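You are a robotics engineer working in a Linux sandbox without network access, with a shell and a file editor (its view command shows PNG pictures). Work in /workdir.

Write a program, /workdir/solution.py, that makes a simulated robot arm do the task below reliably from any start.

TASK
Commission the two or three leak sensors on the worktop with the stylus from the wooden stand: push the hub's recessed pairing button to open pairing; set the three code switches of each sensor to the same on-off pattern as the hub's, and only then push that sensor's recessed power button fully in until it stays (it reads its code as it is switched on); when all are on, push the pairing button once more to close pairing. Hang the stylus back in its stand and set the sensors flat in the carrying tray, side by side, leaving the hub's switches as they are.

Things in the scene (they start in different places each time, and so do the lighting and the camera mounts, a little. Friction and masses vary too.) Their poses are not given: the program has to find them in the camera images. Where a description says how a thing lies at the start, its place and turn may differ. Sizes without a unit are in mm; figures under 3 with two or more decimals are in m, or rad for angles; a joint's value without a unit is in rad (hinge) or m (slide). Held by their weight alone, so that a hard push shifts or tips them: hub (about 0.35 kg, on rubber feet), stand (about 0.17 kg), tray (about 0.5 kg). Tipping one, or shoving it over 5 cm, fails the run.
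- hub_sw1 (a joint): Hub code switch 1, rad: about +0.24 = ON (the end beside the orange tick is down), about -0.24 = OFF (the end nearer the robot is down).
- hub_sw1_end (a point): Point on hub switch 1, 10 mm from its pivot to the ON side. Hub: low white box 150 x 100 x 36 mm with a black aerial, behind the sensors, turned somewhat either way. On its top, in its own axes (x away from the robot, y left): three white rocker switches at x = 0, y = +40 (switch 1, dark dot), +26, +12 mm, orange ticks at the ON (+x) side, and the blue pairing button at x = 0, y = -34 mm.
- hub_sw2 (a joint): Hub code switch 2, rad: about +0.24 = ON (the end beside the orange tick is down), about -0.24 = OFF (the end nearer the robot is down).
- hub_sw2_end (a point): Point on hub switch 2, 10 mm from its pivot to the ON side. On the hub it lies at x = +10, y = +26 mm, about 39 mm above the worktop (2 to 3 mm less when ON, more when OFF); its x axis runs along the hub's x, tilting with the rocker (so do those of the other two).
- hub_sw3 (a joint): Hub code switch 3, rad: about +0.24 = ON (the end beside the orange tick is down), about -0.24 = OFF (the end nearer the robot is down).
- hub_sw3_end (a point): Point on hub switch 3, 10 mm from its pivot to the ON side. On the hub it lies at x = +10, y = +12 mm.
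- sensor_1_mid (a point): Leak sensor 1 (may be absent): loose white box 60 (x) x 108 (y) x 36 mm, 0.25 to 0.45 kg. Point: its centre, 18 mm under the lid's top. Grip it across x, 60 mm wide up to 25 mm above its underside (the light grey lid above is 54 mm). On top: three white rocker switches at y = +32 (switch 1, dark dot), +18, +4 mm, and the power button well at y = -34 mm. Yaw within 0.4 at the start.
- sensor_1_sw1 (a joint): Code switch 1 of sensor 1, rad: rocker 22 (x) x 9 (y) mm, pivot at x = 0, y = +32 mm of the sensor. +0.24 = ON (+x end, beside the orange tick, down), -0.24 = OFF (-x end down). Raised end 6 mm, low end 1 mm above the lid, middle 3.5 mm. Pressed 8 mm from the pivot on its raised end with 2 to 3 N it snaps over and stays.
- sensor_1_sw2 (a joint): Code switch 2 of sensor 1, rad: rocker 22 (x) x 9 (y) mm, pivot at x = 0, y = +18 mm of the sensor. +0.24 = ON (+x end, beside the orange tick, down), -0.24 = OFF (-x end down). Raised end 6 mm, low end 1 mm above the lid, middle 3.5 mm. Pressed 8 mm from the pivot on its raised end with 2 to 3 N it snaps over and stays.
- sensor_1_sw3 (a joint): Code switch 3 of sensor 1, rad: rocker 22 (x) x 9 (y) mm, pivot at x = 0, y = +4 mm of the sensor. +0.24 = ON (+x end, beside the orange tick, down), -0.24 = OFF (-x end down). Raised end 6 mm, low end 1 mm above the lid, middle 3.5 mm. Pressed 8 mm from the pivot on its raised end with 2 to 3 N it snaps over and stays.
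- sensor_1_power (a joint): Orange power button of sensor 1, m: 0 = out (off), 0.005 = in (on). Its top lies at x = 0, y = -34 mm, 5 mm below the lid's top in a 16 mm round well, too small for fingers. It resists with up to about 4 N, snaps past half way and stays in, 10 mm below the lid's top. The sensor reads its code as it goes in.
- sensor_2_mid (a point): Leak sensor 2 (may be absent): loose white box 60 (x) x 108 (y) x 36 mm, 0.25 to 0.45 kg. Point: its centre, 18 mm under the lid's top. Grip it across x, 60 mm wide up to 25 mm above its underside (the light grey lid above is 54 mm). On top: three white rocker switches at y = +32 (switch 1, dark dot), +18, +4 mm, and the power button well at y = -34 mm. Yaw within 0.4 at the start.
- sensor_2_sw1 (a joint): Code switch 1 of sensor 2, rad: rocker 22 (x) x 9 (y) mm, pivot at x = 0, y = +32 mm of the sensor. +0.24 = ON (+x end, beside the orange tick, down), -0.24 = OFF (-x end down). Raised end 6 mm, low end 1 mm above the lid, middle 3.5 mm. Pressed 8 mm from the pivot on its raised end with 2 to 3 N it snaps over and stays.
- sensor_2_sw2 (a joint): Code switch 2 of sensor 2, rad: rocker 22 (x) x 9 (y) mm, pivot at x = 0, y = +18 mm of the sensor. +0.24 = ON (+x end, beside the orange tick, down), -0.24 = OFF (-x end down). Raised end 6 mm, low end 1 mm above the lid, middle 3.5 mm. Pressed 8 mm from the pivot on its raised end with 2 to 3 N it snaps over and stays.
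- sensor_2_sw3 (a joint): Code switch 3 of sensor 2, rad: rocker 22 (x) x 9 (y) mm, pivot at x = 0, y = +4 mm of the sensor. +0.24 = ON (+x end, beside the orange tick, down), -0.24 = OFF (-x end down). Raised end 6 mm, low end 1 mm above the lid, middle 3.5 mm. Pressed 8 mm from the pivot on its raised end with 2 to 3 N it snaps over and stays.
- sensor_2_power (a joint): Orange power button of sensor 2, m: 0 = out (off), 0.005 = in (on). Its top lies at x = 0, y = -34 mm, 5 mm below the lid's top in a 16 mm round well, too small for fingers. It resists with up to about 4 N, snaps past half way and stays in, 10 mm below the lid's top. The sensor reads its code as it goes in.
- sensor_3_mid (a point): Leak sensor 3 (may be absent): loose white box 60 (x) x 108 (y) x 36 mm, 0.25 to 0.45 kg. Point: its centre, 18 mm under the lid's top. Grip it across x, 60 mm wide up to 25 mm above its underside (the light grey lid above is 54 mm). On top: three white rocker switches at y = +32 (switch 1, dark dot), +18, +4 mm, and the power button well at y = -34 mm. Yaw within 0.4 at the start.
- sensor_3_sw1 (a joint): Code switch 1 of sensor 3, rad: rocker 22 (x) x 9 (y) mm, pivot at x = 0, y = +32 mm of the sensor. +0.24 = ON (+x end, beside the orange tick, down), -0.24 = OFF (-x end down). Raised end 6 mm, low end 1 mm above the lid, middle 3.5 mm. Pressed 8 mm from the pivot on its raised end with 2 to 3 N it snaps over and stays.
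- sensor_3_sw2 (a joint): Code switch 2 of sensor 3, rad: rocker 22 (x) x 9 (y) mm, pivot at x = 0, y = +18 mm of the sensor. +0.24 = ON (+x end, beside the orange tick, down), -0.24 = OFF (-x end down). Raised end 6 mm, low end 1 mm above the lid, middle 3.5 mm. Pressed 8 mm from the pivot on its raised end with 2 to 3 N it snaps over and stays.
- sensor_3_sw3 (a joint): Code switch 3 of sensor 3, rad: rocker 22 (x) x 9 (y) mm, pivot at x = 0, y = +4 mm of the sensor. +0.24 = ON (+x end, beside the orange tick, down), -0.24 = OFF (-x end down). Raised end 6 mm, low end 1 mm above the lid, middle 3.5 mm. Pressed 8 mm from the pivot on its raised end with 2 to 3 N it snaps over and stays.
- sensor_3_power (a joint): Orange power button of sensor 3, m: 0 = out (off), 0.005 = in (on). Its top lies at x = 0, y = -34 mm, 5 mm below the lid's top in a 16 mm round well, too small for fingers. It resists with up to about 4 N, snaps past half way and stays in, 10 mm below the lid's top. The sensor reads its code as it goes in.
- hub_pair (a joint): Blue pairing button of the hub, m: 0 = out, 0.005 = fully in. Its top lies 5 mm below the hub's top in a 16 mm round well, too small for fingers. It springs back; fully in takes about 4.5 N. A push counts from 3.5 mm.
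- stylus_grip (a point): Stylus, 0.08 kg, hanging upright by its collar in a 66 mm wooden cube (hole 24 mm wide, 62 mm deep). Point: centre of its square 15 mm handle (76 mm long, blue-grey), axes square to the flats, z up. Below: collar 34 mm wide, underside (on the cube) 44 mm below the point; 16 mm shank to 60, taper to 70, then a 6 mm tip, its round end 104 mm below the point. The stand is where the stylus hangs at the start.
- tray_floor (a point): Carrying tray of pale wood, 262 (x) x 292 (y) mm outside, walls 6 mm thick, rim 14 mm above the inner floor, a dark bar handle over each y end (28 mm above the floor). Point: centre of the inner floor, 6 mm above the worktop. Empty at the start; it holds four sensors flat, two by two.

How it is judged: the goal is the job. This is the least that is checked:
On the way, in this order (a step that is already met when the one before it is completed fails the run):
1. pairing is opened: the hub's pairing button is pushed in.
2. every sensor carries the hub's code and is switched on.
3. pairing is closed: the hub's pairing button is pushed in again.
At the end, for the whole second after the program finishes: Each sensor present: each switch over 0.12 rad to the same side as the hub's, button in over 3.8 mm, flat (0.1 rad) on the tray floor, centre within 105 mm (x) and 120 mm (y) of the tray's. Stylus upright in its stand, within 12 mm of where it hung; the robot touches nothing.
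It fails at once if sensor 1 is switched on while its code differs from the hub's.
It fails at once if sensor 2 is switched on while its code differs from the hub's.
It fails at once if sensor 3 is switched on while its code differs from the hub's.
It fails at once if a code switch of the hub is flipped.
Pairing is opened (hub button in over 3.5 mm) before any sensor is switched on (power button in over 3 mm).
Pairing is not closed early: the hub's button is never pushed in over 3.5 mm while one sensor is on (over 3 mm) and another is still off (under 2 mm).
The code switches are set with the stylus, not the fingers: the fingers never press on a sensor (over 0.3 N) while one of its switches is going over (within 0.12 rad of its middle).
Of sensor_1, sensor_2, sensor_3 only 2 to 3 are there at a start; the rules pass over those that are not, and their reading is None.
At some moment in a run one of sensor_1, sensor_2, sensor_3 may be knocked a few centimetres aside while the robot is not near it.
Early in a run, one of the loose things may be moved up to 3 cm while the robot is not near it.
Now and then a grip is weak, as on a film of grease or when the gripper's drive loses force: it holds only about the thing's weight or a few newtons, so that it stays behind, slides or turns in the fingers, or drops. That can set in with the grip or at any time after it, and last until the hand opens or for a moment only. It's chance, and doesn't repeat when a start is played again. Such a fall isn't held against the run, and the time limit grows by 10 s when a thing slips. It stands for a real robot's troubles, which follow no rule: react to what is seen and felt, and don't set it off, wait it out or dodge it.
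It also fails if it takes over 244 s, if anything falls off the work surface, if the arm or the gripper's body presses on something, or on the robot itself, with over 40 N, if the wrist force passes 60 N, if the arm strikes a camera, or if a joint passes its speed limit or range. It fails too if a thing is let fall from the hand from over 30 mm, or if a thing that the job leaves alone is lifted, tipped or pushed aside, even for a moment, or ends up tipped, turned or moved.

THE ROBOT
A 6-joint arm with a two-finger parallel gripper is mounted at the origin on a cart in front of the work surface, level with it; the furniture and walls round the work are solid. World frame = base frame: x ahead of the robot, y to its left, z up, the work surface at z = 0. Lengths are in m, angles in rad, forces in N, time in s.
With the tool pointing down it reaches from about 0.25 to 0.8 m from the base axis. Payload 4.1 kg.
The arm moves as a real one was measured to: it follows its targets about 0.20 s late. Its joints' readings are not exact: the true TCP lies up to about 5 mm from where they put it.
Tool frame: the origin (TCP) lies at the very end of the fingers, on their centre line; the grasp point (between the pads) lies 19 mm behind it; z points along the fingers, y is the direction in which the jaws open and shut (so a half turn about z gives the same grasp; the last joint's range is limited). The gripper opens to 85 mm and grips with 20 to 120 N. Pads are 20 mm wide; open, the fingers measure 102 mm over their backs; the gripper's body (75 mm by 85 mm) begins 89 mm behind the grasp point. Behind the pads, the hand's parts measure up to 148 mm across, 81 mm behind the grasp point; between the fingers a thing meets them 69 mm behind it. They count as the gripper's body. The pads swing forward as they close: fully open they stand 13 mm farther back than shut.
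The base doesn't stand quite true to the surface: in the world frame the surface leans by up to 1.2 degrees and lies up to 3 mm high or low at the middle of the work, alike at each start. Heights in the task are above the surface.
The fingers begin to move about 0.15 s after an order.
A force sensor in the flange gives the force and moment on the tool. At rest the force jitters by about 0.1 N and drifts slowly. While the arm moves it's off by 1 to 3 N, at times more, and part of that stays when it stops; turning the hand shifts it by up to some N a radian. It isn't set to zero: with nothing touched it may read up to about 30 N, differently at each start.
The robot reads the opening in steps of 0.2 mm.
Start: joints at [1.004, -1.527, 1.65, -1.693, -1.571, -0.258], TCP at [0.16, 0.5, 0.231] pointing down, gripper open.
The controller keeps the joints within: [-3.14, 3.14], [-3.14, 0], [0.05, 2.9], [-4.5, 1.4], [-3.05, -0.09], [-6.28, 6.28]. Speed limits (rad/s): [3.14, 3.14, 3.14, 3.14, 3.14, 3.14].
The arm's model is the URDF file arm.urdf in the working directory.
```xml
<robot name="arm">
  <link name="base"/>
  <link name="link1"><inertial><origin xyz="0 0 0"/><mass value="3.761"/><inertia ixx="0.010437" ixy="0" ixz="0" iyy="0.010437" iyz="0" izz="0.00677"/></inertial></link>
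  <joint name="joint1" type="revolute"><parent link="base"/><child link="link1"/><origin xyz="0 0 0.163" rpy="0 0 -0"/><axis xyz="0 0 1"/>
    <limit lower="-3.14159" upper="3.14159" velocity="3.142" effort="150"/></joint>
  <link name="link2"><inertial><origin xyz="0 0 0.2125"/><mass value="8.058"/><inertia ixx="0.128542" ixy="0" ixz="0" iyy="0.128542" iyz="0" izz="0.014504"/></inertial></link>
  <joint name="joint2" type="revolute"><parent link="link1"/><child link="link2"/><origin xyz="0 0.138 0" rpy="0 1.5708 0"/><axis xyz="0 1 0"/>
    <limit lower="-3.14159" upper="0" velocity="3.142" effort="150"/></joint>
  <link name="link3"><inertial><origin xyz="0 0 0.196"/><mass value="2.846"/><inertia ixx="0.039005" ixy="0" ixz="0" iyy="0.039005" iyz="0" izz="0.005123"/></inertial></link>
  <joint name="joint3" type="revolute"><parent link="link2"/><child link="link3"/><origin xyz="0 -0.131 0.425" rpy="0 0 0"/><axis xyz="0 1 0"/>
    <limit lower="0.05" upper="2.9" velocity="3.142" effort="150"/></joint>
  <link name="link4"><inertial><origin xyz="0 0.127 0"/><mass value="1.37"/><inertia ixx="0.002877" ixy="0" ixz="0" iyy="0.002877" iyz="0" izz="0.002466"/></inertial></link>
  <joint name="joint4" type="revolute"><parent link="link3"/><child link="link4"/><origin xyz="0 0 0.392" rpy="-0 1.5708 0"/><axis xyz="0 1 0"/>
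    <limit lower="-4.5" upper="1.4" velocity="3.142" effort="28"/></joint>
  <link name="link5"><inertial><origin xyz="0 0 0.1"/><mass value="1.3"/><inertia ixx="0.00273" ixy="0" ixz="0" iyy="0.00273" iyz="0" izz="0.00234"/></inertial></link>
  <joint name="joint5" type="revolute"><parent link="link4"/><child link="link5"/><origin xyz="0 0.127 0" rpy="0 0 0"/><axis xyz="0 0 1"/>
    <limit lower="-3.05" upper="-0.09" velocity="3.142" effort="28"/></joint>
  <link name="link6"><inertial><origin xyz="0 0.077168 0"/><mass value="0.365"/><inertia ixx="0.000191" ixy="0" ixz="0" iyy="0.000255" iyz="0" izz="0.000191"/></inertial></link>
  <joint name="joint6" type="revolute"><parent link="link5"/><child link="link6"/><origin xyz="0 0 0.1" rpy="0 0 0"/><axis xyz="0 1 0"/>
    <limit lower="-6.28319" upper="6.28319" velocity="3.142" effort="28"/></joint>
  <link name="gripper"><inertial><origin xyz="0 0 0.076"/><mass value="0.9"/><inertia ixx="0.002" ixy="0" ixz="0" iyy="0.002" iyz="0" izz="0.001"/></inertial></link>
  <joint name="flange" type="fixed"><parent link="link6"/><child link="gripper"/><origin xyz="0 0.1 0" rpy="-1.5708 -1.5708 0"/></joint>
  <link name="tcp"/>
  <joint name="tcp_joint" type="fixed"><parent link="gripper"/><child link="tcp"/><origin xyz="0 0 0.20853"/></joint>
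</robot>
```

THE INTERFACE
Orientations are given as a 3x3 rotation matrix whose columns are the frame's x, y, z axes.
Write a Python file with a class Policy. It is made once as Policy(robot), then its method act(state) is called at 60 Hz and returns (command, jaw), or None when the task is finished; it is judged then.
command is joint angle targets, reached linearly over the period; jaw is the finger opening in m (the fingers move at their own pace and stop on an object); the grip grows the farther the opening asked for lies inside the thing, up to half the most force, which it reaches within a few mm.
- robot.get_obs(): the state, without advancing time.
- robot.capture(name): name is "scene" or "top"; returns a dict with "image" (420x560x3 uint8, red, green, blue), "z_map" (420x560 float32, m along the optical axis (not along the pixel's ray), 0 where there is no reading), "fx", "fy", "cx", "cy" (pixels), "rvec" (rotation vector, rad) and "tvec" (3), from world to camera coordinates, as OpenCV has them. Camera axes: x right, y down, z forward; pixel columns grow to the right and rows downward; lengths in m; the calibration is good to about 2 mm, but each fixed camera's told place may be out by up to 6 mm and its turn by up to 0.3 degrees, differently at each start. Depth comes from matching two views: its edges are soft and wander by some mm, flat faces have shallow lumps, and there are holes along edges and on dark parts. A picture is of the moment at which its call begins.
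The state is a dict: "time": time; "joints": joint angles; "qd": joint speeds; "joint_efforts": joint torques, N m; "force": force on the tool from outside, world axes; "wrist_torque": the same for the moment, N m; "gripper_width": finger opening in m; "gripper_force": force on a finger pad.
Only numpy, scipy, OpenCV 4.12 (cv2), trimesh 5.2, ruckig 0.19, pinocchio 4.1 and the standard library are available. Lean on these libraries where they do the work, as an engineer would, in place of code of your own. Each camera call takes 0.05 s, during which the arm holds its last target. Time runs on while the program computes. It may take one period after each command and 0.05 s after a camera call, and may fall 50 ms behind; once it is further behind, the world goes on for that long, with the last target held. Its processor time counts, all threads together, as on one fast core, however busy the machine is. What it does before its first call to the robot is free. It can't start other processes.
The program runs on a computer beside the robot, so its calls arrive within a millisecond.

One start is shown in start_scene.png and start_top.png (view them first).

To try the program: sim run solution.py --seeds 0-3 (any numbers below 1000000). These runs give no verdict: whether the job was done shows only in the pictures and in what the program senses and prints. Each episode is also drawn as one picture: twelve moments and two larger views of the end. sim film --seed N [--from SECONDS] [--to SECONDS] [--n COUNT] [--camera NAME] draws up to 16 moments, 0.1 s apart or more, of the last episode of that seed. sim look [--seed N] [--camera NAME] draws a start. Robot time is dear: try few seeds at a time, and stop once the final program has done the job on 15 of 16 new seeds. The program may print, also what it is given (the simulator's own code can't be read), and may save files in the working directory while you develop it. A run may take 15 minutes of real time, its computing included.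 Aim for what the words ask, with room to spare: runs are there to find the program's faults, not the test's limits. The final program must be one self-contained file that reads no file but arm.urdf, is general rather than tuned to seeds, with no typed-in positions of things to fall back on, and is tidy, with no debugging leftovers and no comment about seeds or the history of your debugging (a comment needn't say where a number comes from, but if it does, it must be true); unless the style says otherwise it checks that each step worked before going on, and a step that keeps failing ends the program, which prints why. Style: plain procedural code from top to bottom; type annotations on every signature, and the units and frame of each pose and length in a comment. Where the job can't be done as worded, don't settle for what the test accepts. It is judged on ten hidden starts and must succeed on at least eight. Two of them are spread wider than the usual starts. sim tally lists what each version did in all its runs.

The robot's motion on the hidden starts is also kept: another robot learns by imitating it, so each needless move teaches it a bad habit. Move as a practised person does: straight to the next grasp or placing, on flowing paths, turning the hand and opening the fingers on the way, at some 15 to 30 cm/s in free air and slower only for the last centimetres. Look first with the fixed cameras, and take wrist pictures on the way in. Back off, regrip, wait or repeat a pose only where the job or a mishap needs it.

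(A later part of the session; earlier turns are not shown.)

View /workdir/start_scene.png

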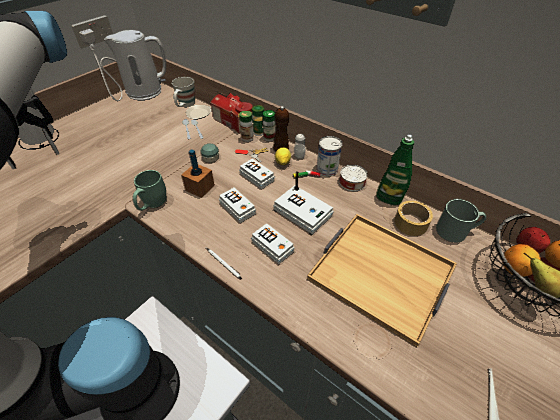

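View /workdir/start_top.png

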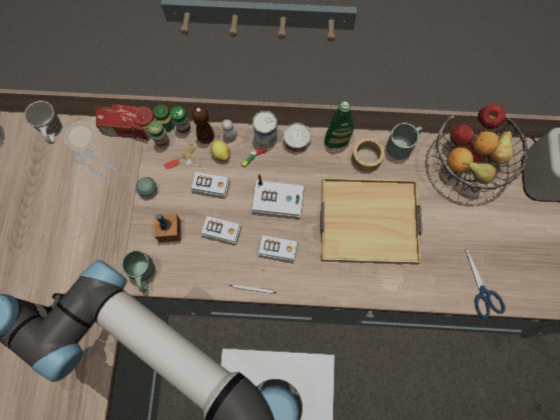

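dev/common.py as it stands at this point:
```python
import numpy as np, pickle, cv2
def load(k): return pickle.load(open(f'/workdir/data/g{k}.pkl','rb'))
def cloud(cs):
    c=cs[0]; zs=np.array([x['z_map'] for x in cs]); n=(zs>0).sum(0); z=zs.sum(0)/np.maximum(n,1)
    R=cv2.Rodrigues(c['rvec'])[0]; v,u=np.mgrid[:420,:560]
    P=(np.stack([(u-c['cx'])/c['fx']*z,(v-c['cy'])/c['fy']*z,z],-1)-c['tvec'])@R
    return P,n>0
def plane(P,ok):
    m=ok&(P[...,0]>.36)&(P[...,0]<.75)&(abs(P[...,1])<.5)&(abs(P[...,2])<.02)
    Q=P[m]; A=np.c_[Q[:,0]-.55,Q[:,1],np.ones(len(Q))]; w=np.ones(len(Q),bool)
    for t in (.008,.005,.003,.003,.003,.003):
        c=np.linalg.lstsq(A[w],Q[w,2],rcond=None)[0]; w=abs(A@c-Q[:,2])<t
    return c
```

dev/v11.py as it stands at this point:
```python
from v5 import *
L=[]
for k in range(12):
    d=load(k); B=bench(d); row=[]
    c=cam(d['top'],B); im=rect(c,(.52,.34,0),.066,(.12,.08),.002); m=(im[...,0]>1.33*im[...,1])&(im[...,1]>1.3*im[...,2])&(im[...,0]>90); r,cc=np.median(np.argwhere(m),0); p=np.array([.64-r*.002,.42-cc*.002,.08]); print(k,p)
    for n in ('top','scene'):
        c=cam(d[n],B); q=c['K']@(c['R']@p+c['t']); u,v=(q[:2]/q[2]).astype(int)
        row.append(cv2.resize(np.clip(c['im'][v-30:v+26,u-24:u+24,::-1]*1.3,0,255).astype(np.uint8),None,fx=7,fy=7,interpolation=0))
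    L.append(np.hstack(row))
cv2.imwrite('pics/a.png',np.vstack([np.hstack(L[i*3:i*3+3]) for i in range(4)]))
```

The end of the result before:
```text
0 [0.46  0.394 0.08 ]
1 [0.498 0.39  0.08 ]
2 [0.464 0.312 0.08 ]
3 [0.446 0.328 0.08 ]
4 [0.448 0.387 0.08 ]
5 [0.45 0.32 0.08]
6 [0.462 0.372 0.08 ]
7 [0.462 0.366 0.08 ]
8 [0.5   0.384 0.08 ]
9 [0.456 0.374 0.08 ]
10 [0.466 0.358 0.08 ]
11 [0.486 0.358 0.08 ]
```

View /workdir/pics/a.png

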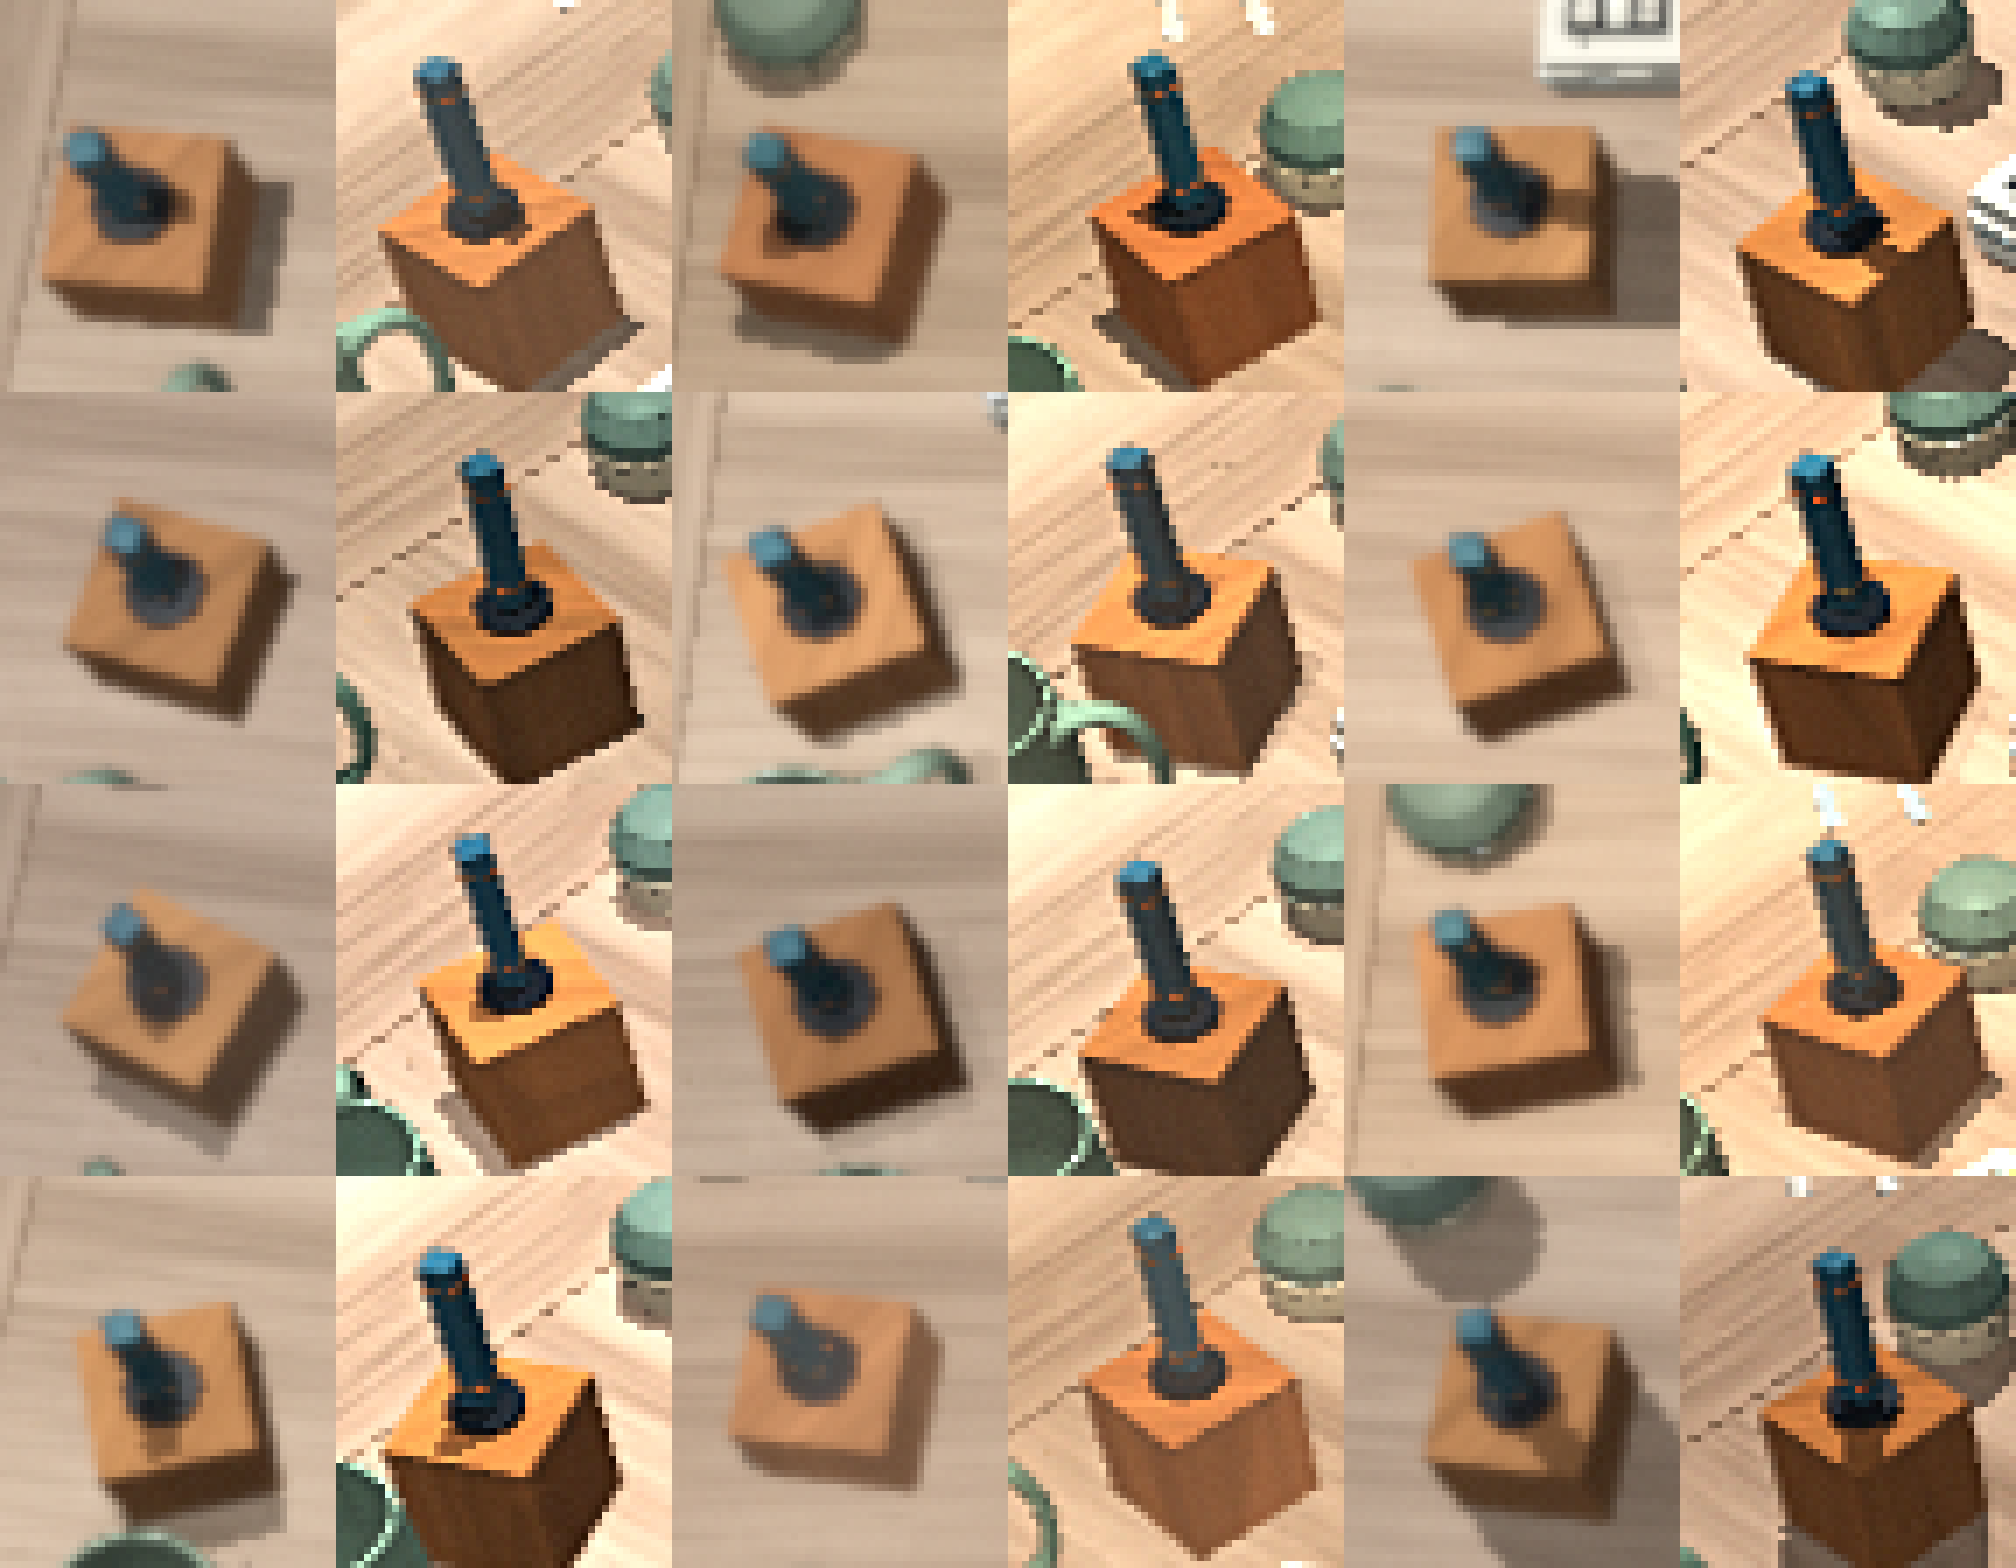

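```bash
cd /workdir; cat > dev/vis.py <<'E'
from __future__ import annotations
import itertools
from dataclasses import dataclass
from typing import Any, Callable
import cv2
import numpy as np
from scipy.spatial.transform import Rotation
cv2.setNumThreads(1)
Array = np.ndarray
Part = tuple[int, Array]
MM = 1e-3
LID_Z = 36 * MM
WORK_MID = np.array([0.55, 0.05, 0.0])
WORK_HALF = np.array([0.25, 0.55])

@dataclass
class View:
    name: str
    image: Array
    depth: Array
    matrix: Array
    eye: Array

def make_view(name, shots, bench):
    shot = shots[0]
    lens = np.array([[shot["fx"], 0, shot["cx"]], [0, shot["fy"], shot["cy"]], [0, 0, 1]])
    matrix = lens @ np.c_[cv2.Rodrigues(np.asarray(shot["rvec"], float))[0], shot["tvec"]] @ bench
    image = np.mean([s["image"] for s in shots], axis=0, dtype=np.float32)
    return View(name, image, shot["z_map"], matrix, -np.linalg.solve(matrix[:, :3], matrix[:, 3]))

def project(view, points):
    seen = points @ view.matrix[:, :3].T + view.matrix[:, 3]
    return seen[..., :2] / seen[..., 2:]

def cloud(view):
    rows, cols = np.nonzero(view.depth)
    rays = np.c_[cols, rows, np.ones(len(rows))] @ np.linalg.inv(view.matrix[:, :3]).T
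    return view.eye + rays * view.depth[rows, cols, None], view.image[rows, cols]

def fit_plane(points):
    points = points[(np.abs(points - WORK_MID) < [0.2, 0.5, 0.025]).all(1)]
    terms = np.c_[points[:, :2] - WORK_MID[:2], np.ones(len(points))]
    flat = np.ones(len(points), bool)
    for band in (8, 5, 4, 4, 4):
        plane = np.linalg.lstsq(terms[flat], points[flat, 2], rcond=None)[0]
        flat = np.abs(terms @ plane - points[:, 2]) < band * MM
    return plane

def find_bench(views):
    plane = np.average([fit_plane(cloud(v)[0]) for v in views], axis=0, weights=[1, 2])
    bench = np.eye(4)
    bench[:3, :3] = Rotation.from_rotvec([plane[1], -plane[0], 0]).as_matrix()
    bench[:3, 3] = WORK_MID + [0, 0, np.clip(plane[2], -3 * MM, 3 * MM)] - bench[:3, :3] @ WORK_MID
    return bench

def turn(yaw):
    c, s = np.cos(yaw), np.sin(yaw)
    return np.array([[c, -s, 0], [s, c, 0], [0, 0, 1]])

def box(x, y, hx, hy, *zs):
    return np.array([[x + i * hx, y + j * hy, z] for z in zs for i in (-1, 1) for j in (-1, 1)]) * MM

def ring(x, y, r, *zs):
    a = np.linspace(0, 2 * np.pi, 16, endpoint=False)
    return np.vstack([np.c_[x + r * np.cos(a), y + r * np.sin(a), np.full(16, z)] for z in zs]) * MM

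G = dict(fx=14.8, fy=22.7, fz=.4, tx=18.4, thx=1.8, thy=2.7, dx=18.4, dr=1.7, o0=6.2, o1=10.4, oy=4.5, rx=10.4, ry=4.4, zt=3.3, zp=1.2, th=3.6, br=7, wr=8.3, bz=5, ly=51, lx=27,lr=1.7,sig=.58, ssig=.3)
def lid_parts(hub, code, sight, pressed=False, G=G):
    mid = 26 if hub else 18
    hx, hy = (G['lx'] + 20, G['ly'] + 21) if hub else (G['lx'], G['ly'])
    shift = (10 if pressed else G['bz']) * sight[:2] / sight[2]
    well = ring(0, -34, G['wr'], 0)
    button = cv2.intersectConvexConvex(np.float32(well[:, :2] / MM), np.float32(ring(shift[0], shift[1] - 34, G['br'], 0)[:, :2] / MM))[1].reshape(-1, 2)
    parts = [(1, box(0, 0, hx, hy, 0, -4)), (2, box(0, 0, hx, hy, 0)), (3, well), (4, np.c_[button, np.zeros(len(button))] * MM),
             (5, box(0, mid, G['fx'], G['fy'], G['fz'])), (5, ring(-G['dx'], mid + 14, G['dr'], 0))]
    parts += [(5, box(0, -60, 15, 4.5, 0)), (5, ring(38, 57, 6.5, 0, 8)), (5, ring(38, 57, 3.5, 0, 60))] if hub else [(12, ring(20, -34, G['lr'], .5))]
    parts += [(6, box(G['tx'], mid + 14 - 14 * k, G['thx'], G['thy'], 0)) for k in range(3)]
    for k, on in enumerate(code):
        y = mid + 14 - 14 * k
        tilt = Rotation.from_rotvec([0, 0.24 if on else -0.24, 0]).as_matrix()
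        z = G['zt'] - G['zp']
        for label, points in ((7, box(0, y, G['rx'], G['ry'], z, z - G['th'])), (8, box(-G['rx'], y, 0, G['ry'], z, z - G['th'])), (9 + on, box(0, y, G['rx'], G['ry'], z)),
                              (11, box((G['o0'] + G['o1']) / 2, y, (G['o1'] - G['o0']) / 2, G['oy'], z + .1))):
            points = points @ tilt.T + [0, 0, G['zp'] * MM]
            points[:, 2] = np.maximum(points[:, 2], 0)
            parts.append((label, points))
    return parts
def lid_palette(hub):
    return np.array([[185,155,130],[120,120,110],[232,232,225],[110,110,100],[60,120,185] if hub else [240,120,40],[40,40,42],[230,110,35],[135,135,125],[150,150,140],[245,245,238],[232,232,225],[250,160,80],[90,200,100]],float)

FINE = 6
def coverage(view, parts, pose, window, count):
    corner, size = window
    pixels = project(view, np.vstack([p for _, p in parts]) @ turn(pose[3]).T + pose[:3])
    pixels = np.int32(np.round(((pixels - corner + 0.5) * FINE - 0.5) * 16))
    labels = np.zeros((size[1] * FINE, size[0] * FINE), np.uint8)
    start = 0
    for label, points in parts:
        cv2.fillConvexPoly(labels, cv2.convexHull(pixels[start:start + len(points)]), label, shift=4)
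        start += len(points)
    cells = (np.arange(labels.shape[0])[:, None] // FINE * size[0] + np.arange(labels.shape[1]) // FINE) * count
    share = np.bincount((cells + labels).ravel(), minlength=size[0] * size[1] * count).reshape(size[1], size[0], count)
    return cv2.GaussianBlur(np.float32(share) / FINE ** 2, (5, 5), G['sig'] if view.name == "top" else G['ssig'])

def window_of(view, points, pose, margin):
    pixels = project(view, points @ turn(pose[3]).T + pose[:3])
    corner = np.int32(np.floor(pixels.min(0))) - margin - 1
    size = np.int32(np.ceil(pixels.max(0))) + margin + 2 - corner
    mask = np.zeros(size[::-1], np.uint8)
    cv2.fillConvexPoly(mask, cv2.convexHull(np.int32(np.round((pixels - corner) * 16))), 1, shift=4)
    if margin: mask = cv2.dilate(mask, cv2.getStructuringElement(cv2.MORPH_ELLIPSE, (2 * margin + 1,) * 2))
    return (corner, size), mask > 0

def paint(share, seen, palette, weight):
    model = share @ palette
    prior = palette * ((seen * model).sum(0) / (model * model).sum(0))
    ws = share.T * weight
    return prior + np.linalg.solve(ws @ share + 0.3 * np.eye(len(palette)), ws @ (seen - share @ prior))

def fit(view, parts, palette, pose, steps, window, mask, rounds, dbg=None):
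    corner, size = window
    seen = view.image[corner[1]:corner[1] + size[1], corner[0]:corner[0] + size[0]][mask]
    weight = np.ones(len(seen)); scale = 0.3 * seen.mean()
    for left in range(rounds, -1, -1):
        share = coverage(view, parts, pose, window, len(palette))[mask]
        colours = paint(share, seen, palette, weight)
        error = seen - share @ colours
        miss = (error ** 2).mean(1) / scale ** 2
        weight = 1 / (1 + miss)
        if left:
            slopes = np.array([((coverage(view, parts, pose + s, window, len(palette)) - coverage(view, parts, pose - s, window, len(palette)))[mask] @ colours * np.sqrt(weight)[:, None]).ravel() / 2 for s in steps]).T
            pose = pose + np.linalg.lstsq(slopes, (error * np.sqrt(weight)[:, None]).ravel(), rcond=None)[0] @ steps
    if dbg is not None: dbg.update(err=error/seen.mean(), col=colours, model=coverage(view, parts, pose, window, len(palette)) @ colours, seen=view.image[corner[1]:corner[1] + size[1], corner[0]:corner[0] + size[0]],mask=mask,w=weight)
    return pose, np.log1p(miss)
E
cat > dev/t1.py <<'E'
from vis import *
import vis,pickle,time,sys,os
from common import load
np.set_printoptions(precision=2,suppress=True,linewidth=200)
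old=pickle.load(open('data/inst2.pkl','rb'))
V={}
for k in range(12):
    d=load(k); B=find_bench([make_view(n,d[n][:1],np.eye(4)) for n in('scene','top')])
    for n in('scene','top'): V[k,n]=make_view(n,d[n][:2],B)
STEP=np.diag([.5e-3,.5e-3,2e-3,.012])[[0,1,3]]
inst=[]
for i in old:
    code=min([j for j in old if j[0]==i[0] and j[1]=='scene'],key=lambda j:np.linalg.norm(j[4][:2]-i[4][:2]))[5]
    inst.append(dict(k=i[0],v=V[i[0],i[1]],hub=i[2]=='h',code=code,pose=np.array([i[4][0],i[4][1],.036,i[4][2]])))
def run(i,code,rounds,G,dbg=None):
    v=i['v']; p=i['pose']; sight=turn(p[3]).T@(v.eye-p[:3])
    if 'win' not in i: i['win']=window_of(v,box(0,0,*((47,72) if i['hub'] else (27,51)),0),p,1)
    st=np.vstack([STEP,np.r_[(v.eye-p[:3])*.005,0]]) if SC else STEP
    return fit(v,lid_parts(i['hub'],code,sight,False,G),lid_palette(i['hub']),p,st,*i['win'],rounds,dbg)
SC=0
if os.path.exists('data/G2.pkl'): G.update(pickle.load(open('data/G2.pkl','rb')))
t=time.time()
for i in inst: i['pose']=run(i,i['code'],4,G)[0]
print((time.time()-t)/len(inst))
if len(sys.argv)>1:
  steps={k:.3 for k in G}; steps.update(sig=.03,ssig=.05,zp=1,th=.5)
  def R(upd):
    G0=dict(G); G.update(upd); o=[]
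    for i in inst:
        d={}; run(i,i['code'],0,G,d); o.append((d['err']*np.sqrt(i.setdefault('w',d['w']))[:,None]).ravel()*(2 if i['v'].name=='top' else 1))
    G.update(G0); return np.concatenate(o)*100
  for it in range(5):
    for i in inst: i.pop('w',0)
    r=R({}); J=np.array([(R({k:G[k]+s})-R({k:G[k]-s}))/2 for k,s in steps.items()]).T
    d=np.clip(-np.linalg.solve(J.T@J+2000*np.eye(len(steps)),J.T@r),-2,2)
    for (k,s),x in zip(steps.items(),d): G[k]+=s*x
    for i in inst: i['pose']=run(i,i['code'],1,G)[0]
    print(r.std(),{k:round(float(v),2) for k,v in G.items()})
  pickle.dump(G,open('data/G2.pkl','wb'))
for SC,rounds in ((0,0),(0,2),(1,2)):
  out={'top':[],'scene':[]}; zz=[]
  for i in inst:
    d0={}; p,e=run(i,i['code'],rounds,G,d0); zz.append((i['k'],i['v'].name=='top',p[2]*1e3))
    for j in range(3):
        q=list(i['code']); q[j]^=1; d1={}; e1=run(i,q,rounds,G,d1)[1]
        out[i['v'].name].append((i['code'][j],(e1.sum()-e.sum()),((d1['err']**2).sum()-(d0['err']**2).sum())/((d1['err']-d0['err'])**2).sum(),(e1.sum()-e.sum())/e.mean()))
  for n in out:
    o=np.array(out[n])
    for c in (1,2,3): print(SC,rounds,n,c,[np.array([o[o[:,0]==b,c].mean(),o[o[:,0]==b,c].std(),o[o[:,0]==b,c].min()]) for b in(0,1)])
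zz=np.array(zz)
for k in range(12): print(k,[zz[(zz[:,0]==k)&(zz[:,1]==b),2] for b in(0,1)])
E
OMP_NUM_THREADS=1 python dev/t1.py g
```

```text
0.009613339106241863
8.669564211188083 {'fx': 14.65, 'fy': 22.53, 'fz': 0.62, 'tx': 18.5, 'thx': 1.64, 'thy': 2.65, 'dx': 18.32, 'dr': 1.58, 'o0': 6.41, 'o1': 10.36, 'oy': 4.57, 'rx': 10.28, 'ry': 4.37, 'zt': 3.32, 'zp': 1.19, 'th': 3.5, 'br': 6.77, 'wr': 8.6, 'bz': 5.16, 'ly': 51.36, 'lx': 27.3, 'lr': 1.77, 'sig': 0.61, 'ssig': 0.4}
8.27875449134272 {'fx': 14.59, 'fy': 22.48, 'fz': 0.7, 'tx': 18.55, 'thx': 1.56, 'thy': 2.6, 'dx': 18.28, 'dr': 1.55, 'o0': 6.47, 'o1': 10.29, 'oy': 4.52, 'rx': 10.22, 'ry': 4.38, 'zt': 3.33, 'zp': 1.17, 'th': 3.56, 'br': 6.53, 'wr': 8.8, 'bz': 5.06, 'ly': 51.53, 'lx': 27.44, 'lr': 1.81, 'sig': 0.61, 'ssig': 0.39}
8.176350017478342 {'fx': 14.59, 'fy': 22.46, 'fz': 0.75, 'tx': 18.6, 'thx': 1.48, 'thy': 2.59, 'dx': 18.26, 'dr': 1.54, 'o0': 6.47, 'o1': 10.29, 'oy': 4.56, 'rx': 10.21, 'ry': 4.38, 'zt': 3.35, 'zp': 1.17, 'th': 3.58, 'br': 6.42, 'wr': 8.9, 'bz': 4.91, 'ly': 51.58, 'lx': 27.48, 'lr': 1.84, 'sig': 0.62, 'ssig': 0.39}
8.157094747465795 {'fx': 14.58, 'fy': 22.45, 'fz': 0.77, 'tx': 18.62, 'thx': 1.44, 'thy': 2.57, 'dx': 18.26, 'dr': 1.53, 'o0': 6.49, 'o1': 10.27, 'oy': 4.55, 'rx': 10.19, 'ry': 4.38, 'zt': 3.36, 'zp': 1.18, 'th': 3.58, 'br': 6.41, 'wr': 8.95, 'bz': 4.88, 'ly': 51.6, 'lx': 27.48, 'lr': 1.85, 'sig': 0.62, 'ssig': 0.4}
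8.160406107768184 {'fx': 14.58, 'fy': 22.45, 'fz': 0.79, 'tx': 18.63, 'thx': 1.39, 'thy': 2.58, 'dx': 18.25, 'dr': 1.54, 'o0': 6.49, 'o1': 10.28, 'oy': 4.55, 'rx': 10.19, 'ry': 4.38, 'zt': 3.35, 'zp': 1.18, 'th': 3.57, 'br': 6.4, 'wr': 8.97, 'bz': 4.87, 'ly': 51.61, 'lx': 27.49, 'lr': 1.84, 'sig': 0.62, 'ssig': 0.4}
0 0 top 1 [array([ 1.89,  1.06, -0.39]), array([ 2.42,  1.17, -1.03])]
0 0 top 2 [array([ 0.9 ,  0.3 , -0.16]), array([ 0.95,  0.31, -0.39])]
0 0 top 3 [array([ 91.58,  47.37, -20.6 ]), array([117.67,  51.15, -26.4 ])]
0 0 scene 1 [array([13.45,  3.23,  2.26]), array([13.81,  3.34,  6.6 ])]
0 0 scene 2 [array([0.82, 0.17, 0.25]), array([0.86, 0.2 , 0.47])]
0 0 scene 3 [array([149.7 ,  42.11,  24.88]), array([171.55,  55.12,  76.11])]
0 2 top 1 [array([ 1.97,  1.14, -0.39]), array([ 2.41,  1.18, -0.98])]
0 2 top 2 [array([ 0.89,  0.31, -0.14]), array([ 0.93,  0.34, -0.39])]
0 2 top 3 [array([ 96.07,  52.52, -20.99]), array([117.42,  52.59, -25.1 ])]
0 2 scene 1 [array([12.74,  3.35,  1.64]), array([12.99,  3.02,  6.03])]
0 2 scene 2 [array([0.79, 0.18, 0.21]), array([0.82, 0.2 , 0.42])]
0 2 scene 3 [array([142.45,  43.18,  18.17]), array([163.07,  54.39,  70.79])]
1 2 top 1 [array([ 1.91,  1.15, -0.26]), array([ 2.44,  1.14, -1.02])]
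1 2 top 2 [array([ 0.85,  0.33, -0.09]), array([ 0.93,  0.32, -0.38])]
1 2 top 3 [array([ 94.4 ,  52.23, -14.14]), array([119.35,  49.07, -26.14])]
1 2 scene 1 [array([12.86,  3.51,  1.69]), array([13.08,  3.23,  4.27])]
1 2 scene 2 [array([0.8 , 0.17, 0.28]), array([0.82, 0.2 , 0.38])]
1 2 scene 3 [array([148.51,  42.76,  21.07]), array([168.48,  58.33,  52.98])]
0 [array([35.97, 40.34, 41.96, 37.69]), array([25.32, 31.43, 29.55, 33.59])]
1 [array([36.01, 35.46, 34.85]), array([37.26, 40.16, 40.13])]
2 [array([36.35, 34.76, 39.49, 35.17]), array([28.68, 27.94, 26.44, 34.86])]
3 [array([33.94, 33.77, 35.  , 34.39]), array([29.23, 32.78, 37.03, 38.84])]
4 [array([37.85, 39.3 , 40.11, 41.01]), array([23.74, 29.99, 28.75, 30.2 ])]
5 [array([40.27, 40.35, 43.03, 42.63]), array([32.38, 32.93, 37.8 , 38.99])]
6 [array([37.48, 40.1 , 40.58, 38.74]), array([41.94, 31.54, 39.47, 39.69])]
7 [array([37.27, 38.39, 35.13]), array([33.78, 34.57, 38.61])]
8 [array([35.51, 37.22, 38.43, 36.68]), array([31.91, 32.17, 30.71, 35.52])]
9 [array([37.7 , 39.62, 40.59]), array([38.55, 41.1 , 41.66])]
10 [array([38.47, 36.7 , 39.37, 38.53]), array([29.42, 31.81, 25.43, 34.11])]
11 [array([32.53, 32.85, 34.5 , 33.11]), array([25.23, 27.43, 29.68, 37.09])]
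```

```bash
cd /workdir; cat > dev/t2.py <<'E'
exec(open('dev/t1.py').read().split("if len(sys.argv)")[0])
o=[]
for i in inst:
    d0={}; p,e=run(i,i['code'],0,G,d0)
    for j in range(3):
        q=list(i['code']); q[j]^=1; d1={}; e1=run(i,q,0,G,d1)[1]
        o.append((((d1['err']**2).sum()-(d0['err']**2).sum())/((d1['err']-d0['err'])**2).sum(),i,j,d0,d1))
o.sort(key=lambda x:x[0]); L=[]
for n in ('scene','top'):
  for s,i,j,d0,d1 in [x for x in o if x[1]['v'].name==n][:4]:
    print(n,i['k'],i['hub'],i['code'],j,s,d0['col'][:,1].round())
    ims=(d0['seen'],d0['model'],d1['model'],(d0['seen']-d0['model'])*d0['mask'][...,None]*1.5+128)
    o_=(6,0) if i['hub'] else (0,0)
    L.append(cv2.resize(np.hstack([cv2.copyMakeBorder(np.clip(x,0,255).astype(np.uint8),0,40,0,40,0)[o_[0]:o_[0]+26,:40,::-1] for x in ims]),None,fx=9,fy=9,interpolation=0))
cv2.imwrite('pics/a.png',np.vstack(L))
E
OMP_NUM_THREADS=1 python dev/t2.py
```

View /workdir/pics/a.png

```text
0.009593910641140409
scene 5 True (0, 1, 0) 2 0.25959184975463484 [180.  -5. 248.  99. 137.  15.  32. 114. 149. 248. 260. 183. 210.]
scene 5 False (0, 0, 0) 0 0.43316027522123796 [177. -27. 253.  94. 137. -21.  45.  55. 149. 259. 238. 174. 181.]
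scene 3 False (1, 0, 1) 2 0.45771806218801336 [147.   1. 232.  91. 100. -15.  35.  43. 164. 257. 251. 169. 143.]
scene 7 False (1, 0, 0) 1 0.4850592574405222 [169. -25. 251. 109. 122. -11.  80.  86. 211. 264. 251. 172. 178.]
top 11 True (1, 1, 1) 1 -0.37312390699093045 [114.  49. 180.  99. 102.  46.  78.  96. 118. 190. 174. 136. 155.]
top 7 True (0, 1, 0) 0 -0.17463768420590767 [124.  18. 178.  87. 113.  52.  78. 103. 107. 177. 181. 141. 154.]
top 11 True (1, 1, 1) 0 -0.1562396971238551 [114.  49. 180.  99. 102.  46.  78.  96. 118. 190. 174. 136. 155.]
top 11 False (0, 0, 0) 1 0.06392250442150185 [116.  42. 181.  97. 109.  58. 114. 114. 117. 181. 181. 131. 141.]
```

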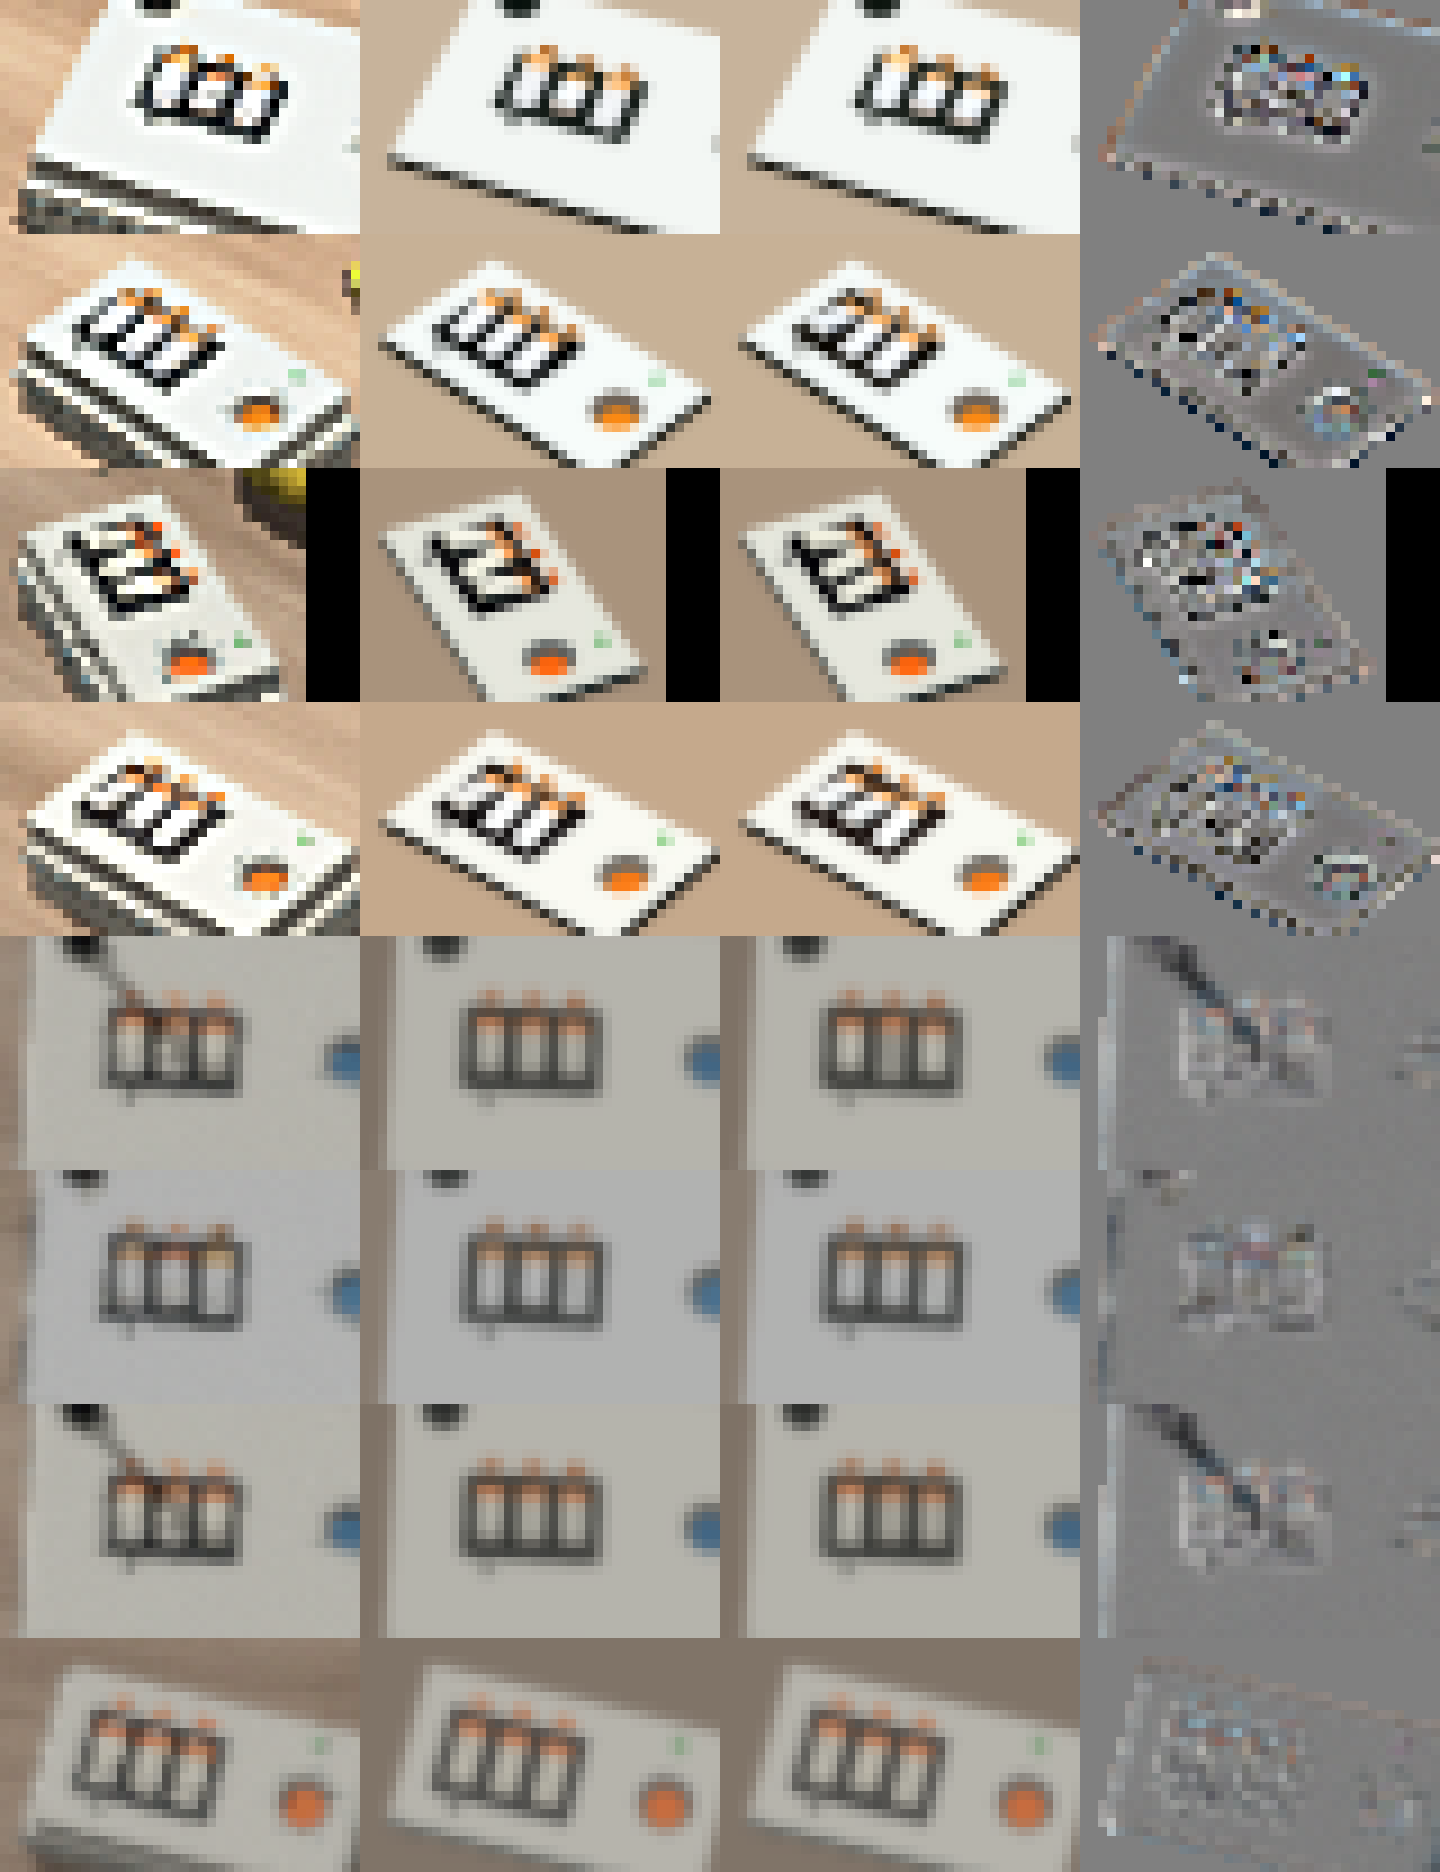

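```bash
cd /workdir; cat > dev/t3.py <<'E'
exec(open('dev/t1.py').read().split("if len(sys.argv)")[0])
for n in ('scene','top'):
  for ax in (0,1):
    acc={}; tot=0; expl=0
    for i in inst:
        if i['v'].name!=n: continue
        d={}; run(i,i['code'],0,G,d); r=(d['seen']-d['model'])*d['mask'][...,None]; g=np.gradient(d['model'],axis=ax)*d['mask'][...,None]
        a=(r*g).sum((1-ax,2)); b=(g*g).sum((1-ax,2)); tot+=(r*r).sum(); expl+=(a*a/(b+1e3)).sum()
        for k in range(len(a)):
            if b[k]>(1e5 if n=='scene' else 2e4): acc.setdefault(k+i['win'][0][0][1-ax],[]).append(round(a[k]/b[k],2))
    print(n,ax,expl/tot)
    ks=sorted(acc); ks=ks[len(ks)//3:len(ks)//3+16]
    for k in ks: print('   ',k,np.array(acc[k]))
E
OMP_NUM_THREADS=1 python dev/t3.py
```

```text
0.010732489162021214
scene 0 0.09905998517863168
    193 [-0.04  0.13  0.01  0.05  0.22  0.11  0.16 -0.32]
    194 [-0.07  0.21 -0.08  0.27  0.08  0.04  0.18  0.09 -0.54]
    195 [ 0.09  0.14  0.03  0.04  0.1  -0.05 -0.19  0.04  0.22]
    196 [ 0.08  0.06 -0.08  0.13  0.01 -0.19 -0.09  0.09 -0.08  0.03 -0.1 ]
    197 [ 0.   -0.03 -0.    0.01 -0.03 -0.21 -0.05  0.37 -0.22  0.01  0.02]
    198 [-0.06 -0.12  0.08 -0.07  0.14 -0.05  0.24  0.19  0.16  0.03 -0.14  0.19  0.13]
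    199 [-0.11 -0.    0.01  0.05  0.05  0.16 -0.17 -0.11  0.21  0.02 -0.02  0.27 -0.17  0.05  0.17  0.09]
    200 [ 0.26  0.04 -0.05  0.14 -0.06  0.21  0.12 -0.34 -0.2  -0.06  0.   -0.02 -0.07 -0.14  0.22  0.11  0.08]
    201 [-0.06 -0.04 -0.03 -0.11  0.06 -0.17 -0.26  0.01  0.18 -0.21  0.06 -0.01 -0.15  0.09  0.08 -0.29]
    202 [-0.04  0.13  0.02 -0.13 -0.23 -0.12  0.01 -0.1   0.09 -0.09 -0.15  0.2  -0.12 -0.23]
    203 [-0.12 -0.1  -0.13 -0.08 -0.05 -0.18  0.12 -0.4   0.11  0.12  0.05 -0.04  0.07 -0.16  0.18 -0.   -0.09]
    204 [-0.15 -0.09  0.1  -0.19 -0.06  0.32 -0.1   0.26 -0.05 -0.01 -0.1   0.08  0.09 -0.11 -0.02  0.3 ]
    205 [-0.    0.03  0.05  0.07 -0.01 -0.16  0.25  0.15  0.02  0.08 -0.09  0.09  0.03  0.04 -0.06 -0.28 -0.03]
    206 [ 0.19  0.06  0.25 -0.02 -0.02  0.08  0.05 -0.01  0.18  0.07  0.22 -0.21 -0.12 -0.03 -0.16  0.11]
    207 [-0.04 -0.09  0.04 -0.13 -0.02 -0.21  0.06  0.04 -0.17  0.04 -0.03  0.    0.04 -0.01  0.12  0.06 -0.02]
    208 [ 0.27 -0.08  0.1   0.15 -0.07  0.09 -0.04  0.11 -0.32 -0.14  0.03 -0.01 -0.05  0.02]
scene 1 0.09655046903724451
    252 [-0.21 -0.07]
    253 [-0.18 -0.14]
    254 [ 0.06 -0.03]
    255 [ 0.07  0.01 -0.02  0.03]
    256 [-0.08  0.09  0.1  -0.14]
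    257 [-0.01  0.04 -0.16  0.07]
    258 [-0.13 -0.01  0.2 ]
    259 [-0.09  0.22  0.03]
    260 [-0.13  0.14 -0.05]
    261 [ 0.01  0.31 -0.23 -0.12]
    262 [-0.23 -0.11  0.12 -0.16 -0.08 -0.14]
    263 [-0.08 -0.05  0.15 -0.1  -0.13]
    264 [-0.14  0.03  0.13 -0.03  0.27]
    265 [ 0.08 -0.05  0.15]
    266 [ 0.05 -0.02 -0.08 -0.04  0.05]
    267 [-0.02 -0.01  0.18]
top 0 0.07766014212495254
    195 [ 0.15 -0.02  0.1   0.08  0.07  0.08  0.17  0.04 -0.09 -0.    0.34]
    196 [-0.08  0.08 -0.11 -0.05 -0.   -0.06  0.04 -0.    0.17  0.09 -0.14 -0.05]
    197 [-0.09  0.07 -0.14 -0.1  -0.02  0.03  0.02  0.19 -0.06 -0.03]
    198 [-0.11  0.13 -0.06 -0.07 -0.07  0.05  0.29 -0.  ]
    199 [ 0.04  0.12  0.02 -0.07  0.32 -0.07  0.28  0.21]
    200 [-0.08 -0.17  0.01 -0.03 -0.09 -0.01 -0.06  0.06  0.27]
    201 [ 0.05 -0.23 -0.01  0.07 -0.03]
    202 [-0.03  0.01  0.13 -0.07]
    203 [-0.12  0.16 -0.15 -0.02  0.06 -0.02 -0.02]
    204 [ 0.12 -0.08 -0.03 -0.03 -0.02 -0.11 -0.  ]
    205 [ 0.1   0.04  0.06  0.02  0.08 -0.09 -0.01]
    206 [ 0.09  0.07 -0.2   0.04  0.17 -0.03 -0.1   0.24  0.06  0.02]
    207 [ 0.03  0.18  0.11 -0.04 -0.05 -0.02  0.14  0.1   0.05]
    208 [ 0.    0.01 -0.18  0.04  0.02  0.1  -0.09]
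    209 [ 0.1  -0.14  0.11 -0.01  0.07 -0.11  0.11  0.05 -0.11 -0.28]
    210 [-0.14  0.06 -0.07  0.25 -0.37 -0.04]
top 1 0.19141445963766127
    233 [-0.08  0.2   0.04 -0.09]
    234 [-0.01  0.02 -0.13]
    235 [-0.09 -0.02 -0.15]
    236 [-0.22 -0.03 -0.01 -0.1   0.   -0.19]
    237 [-0.1   0.04 -0.2 ]
    238 [ 0.09 -0.01 -0.02]
    239 [ 0.02 -0.16 -0.06]
    240 [ 0.11 -0.15]
    241 [-0.02  0.25 -0.   -0.07]
    242 [ 0.05 -0.13]
    243 [-0.01 -0.22  0.    0.05  0.15]
    244 [ 0.06 -0.16 -0.08  0.55]
    245 [-0.11 -0.1   0.01 -0.09]
    246 [ 0.02 -0.17]
    247 [0.12]
    248 [-0.3  -0.25  0.01]
```

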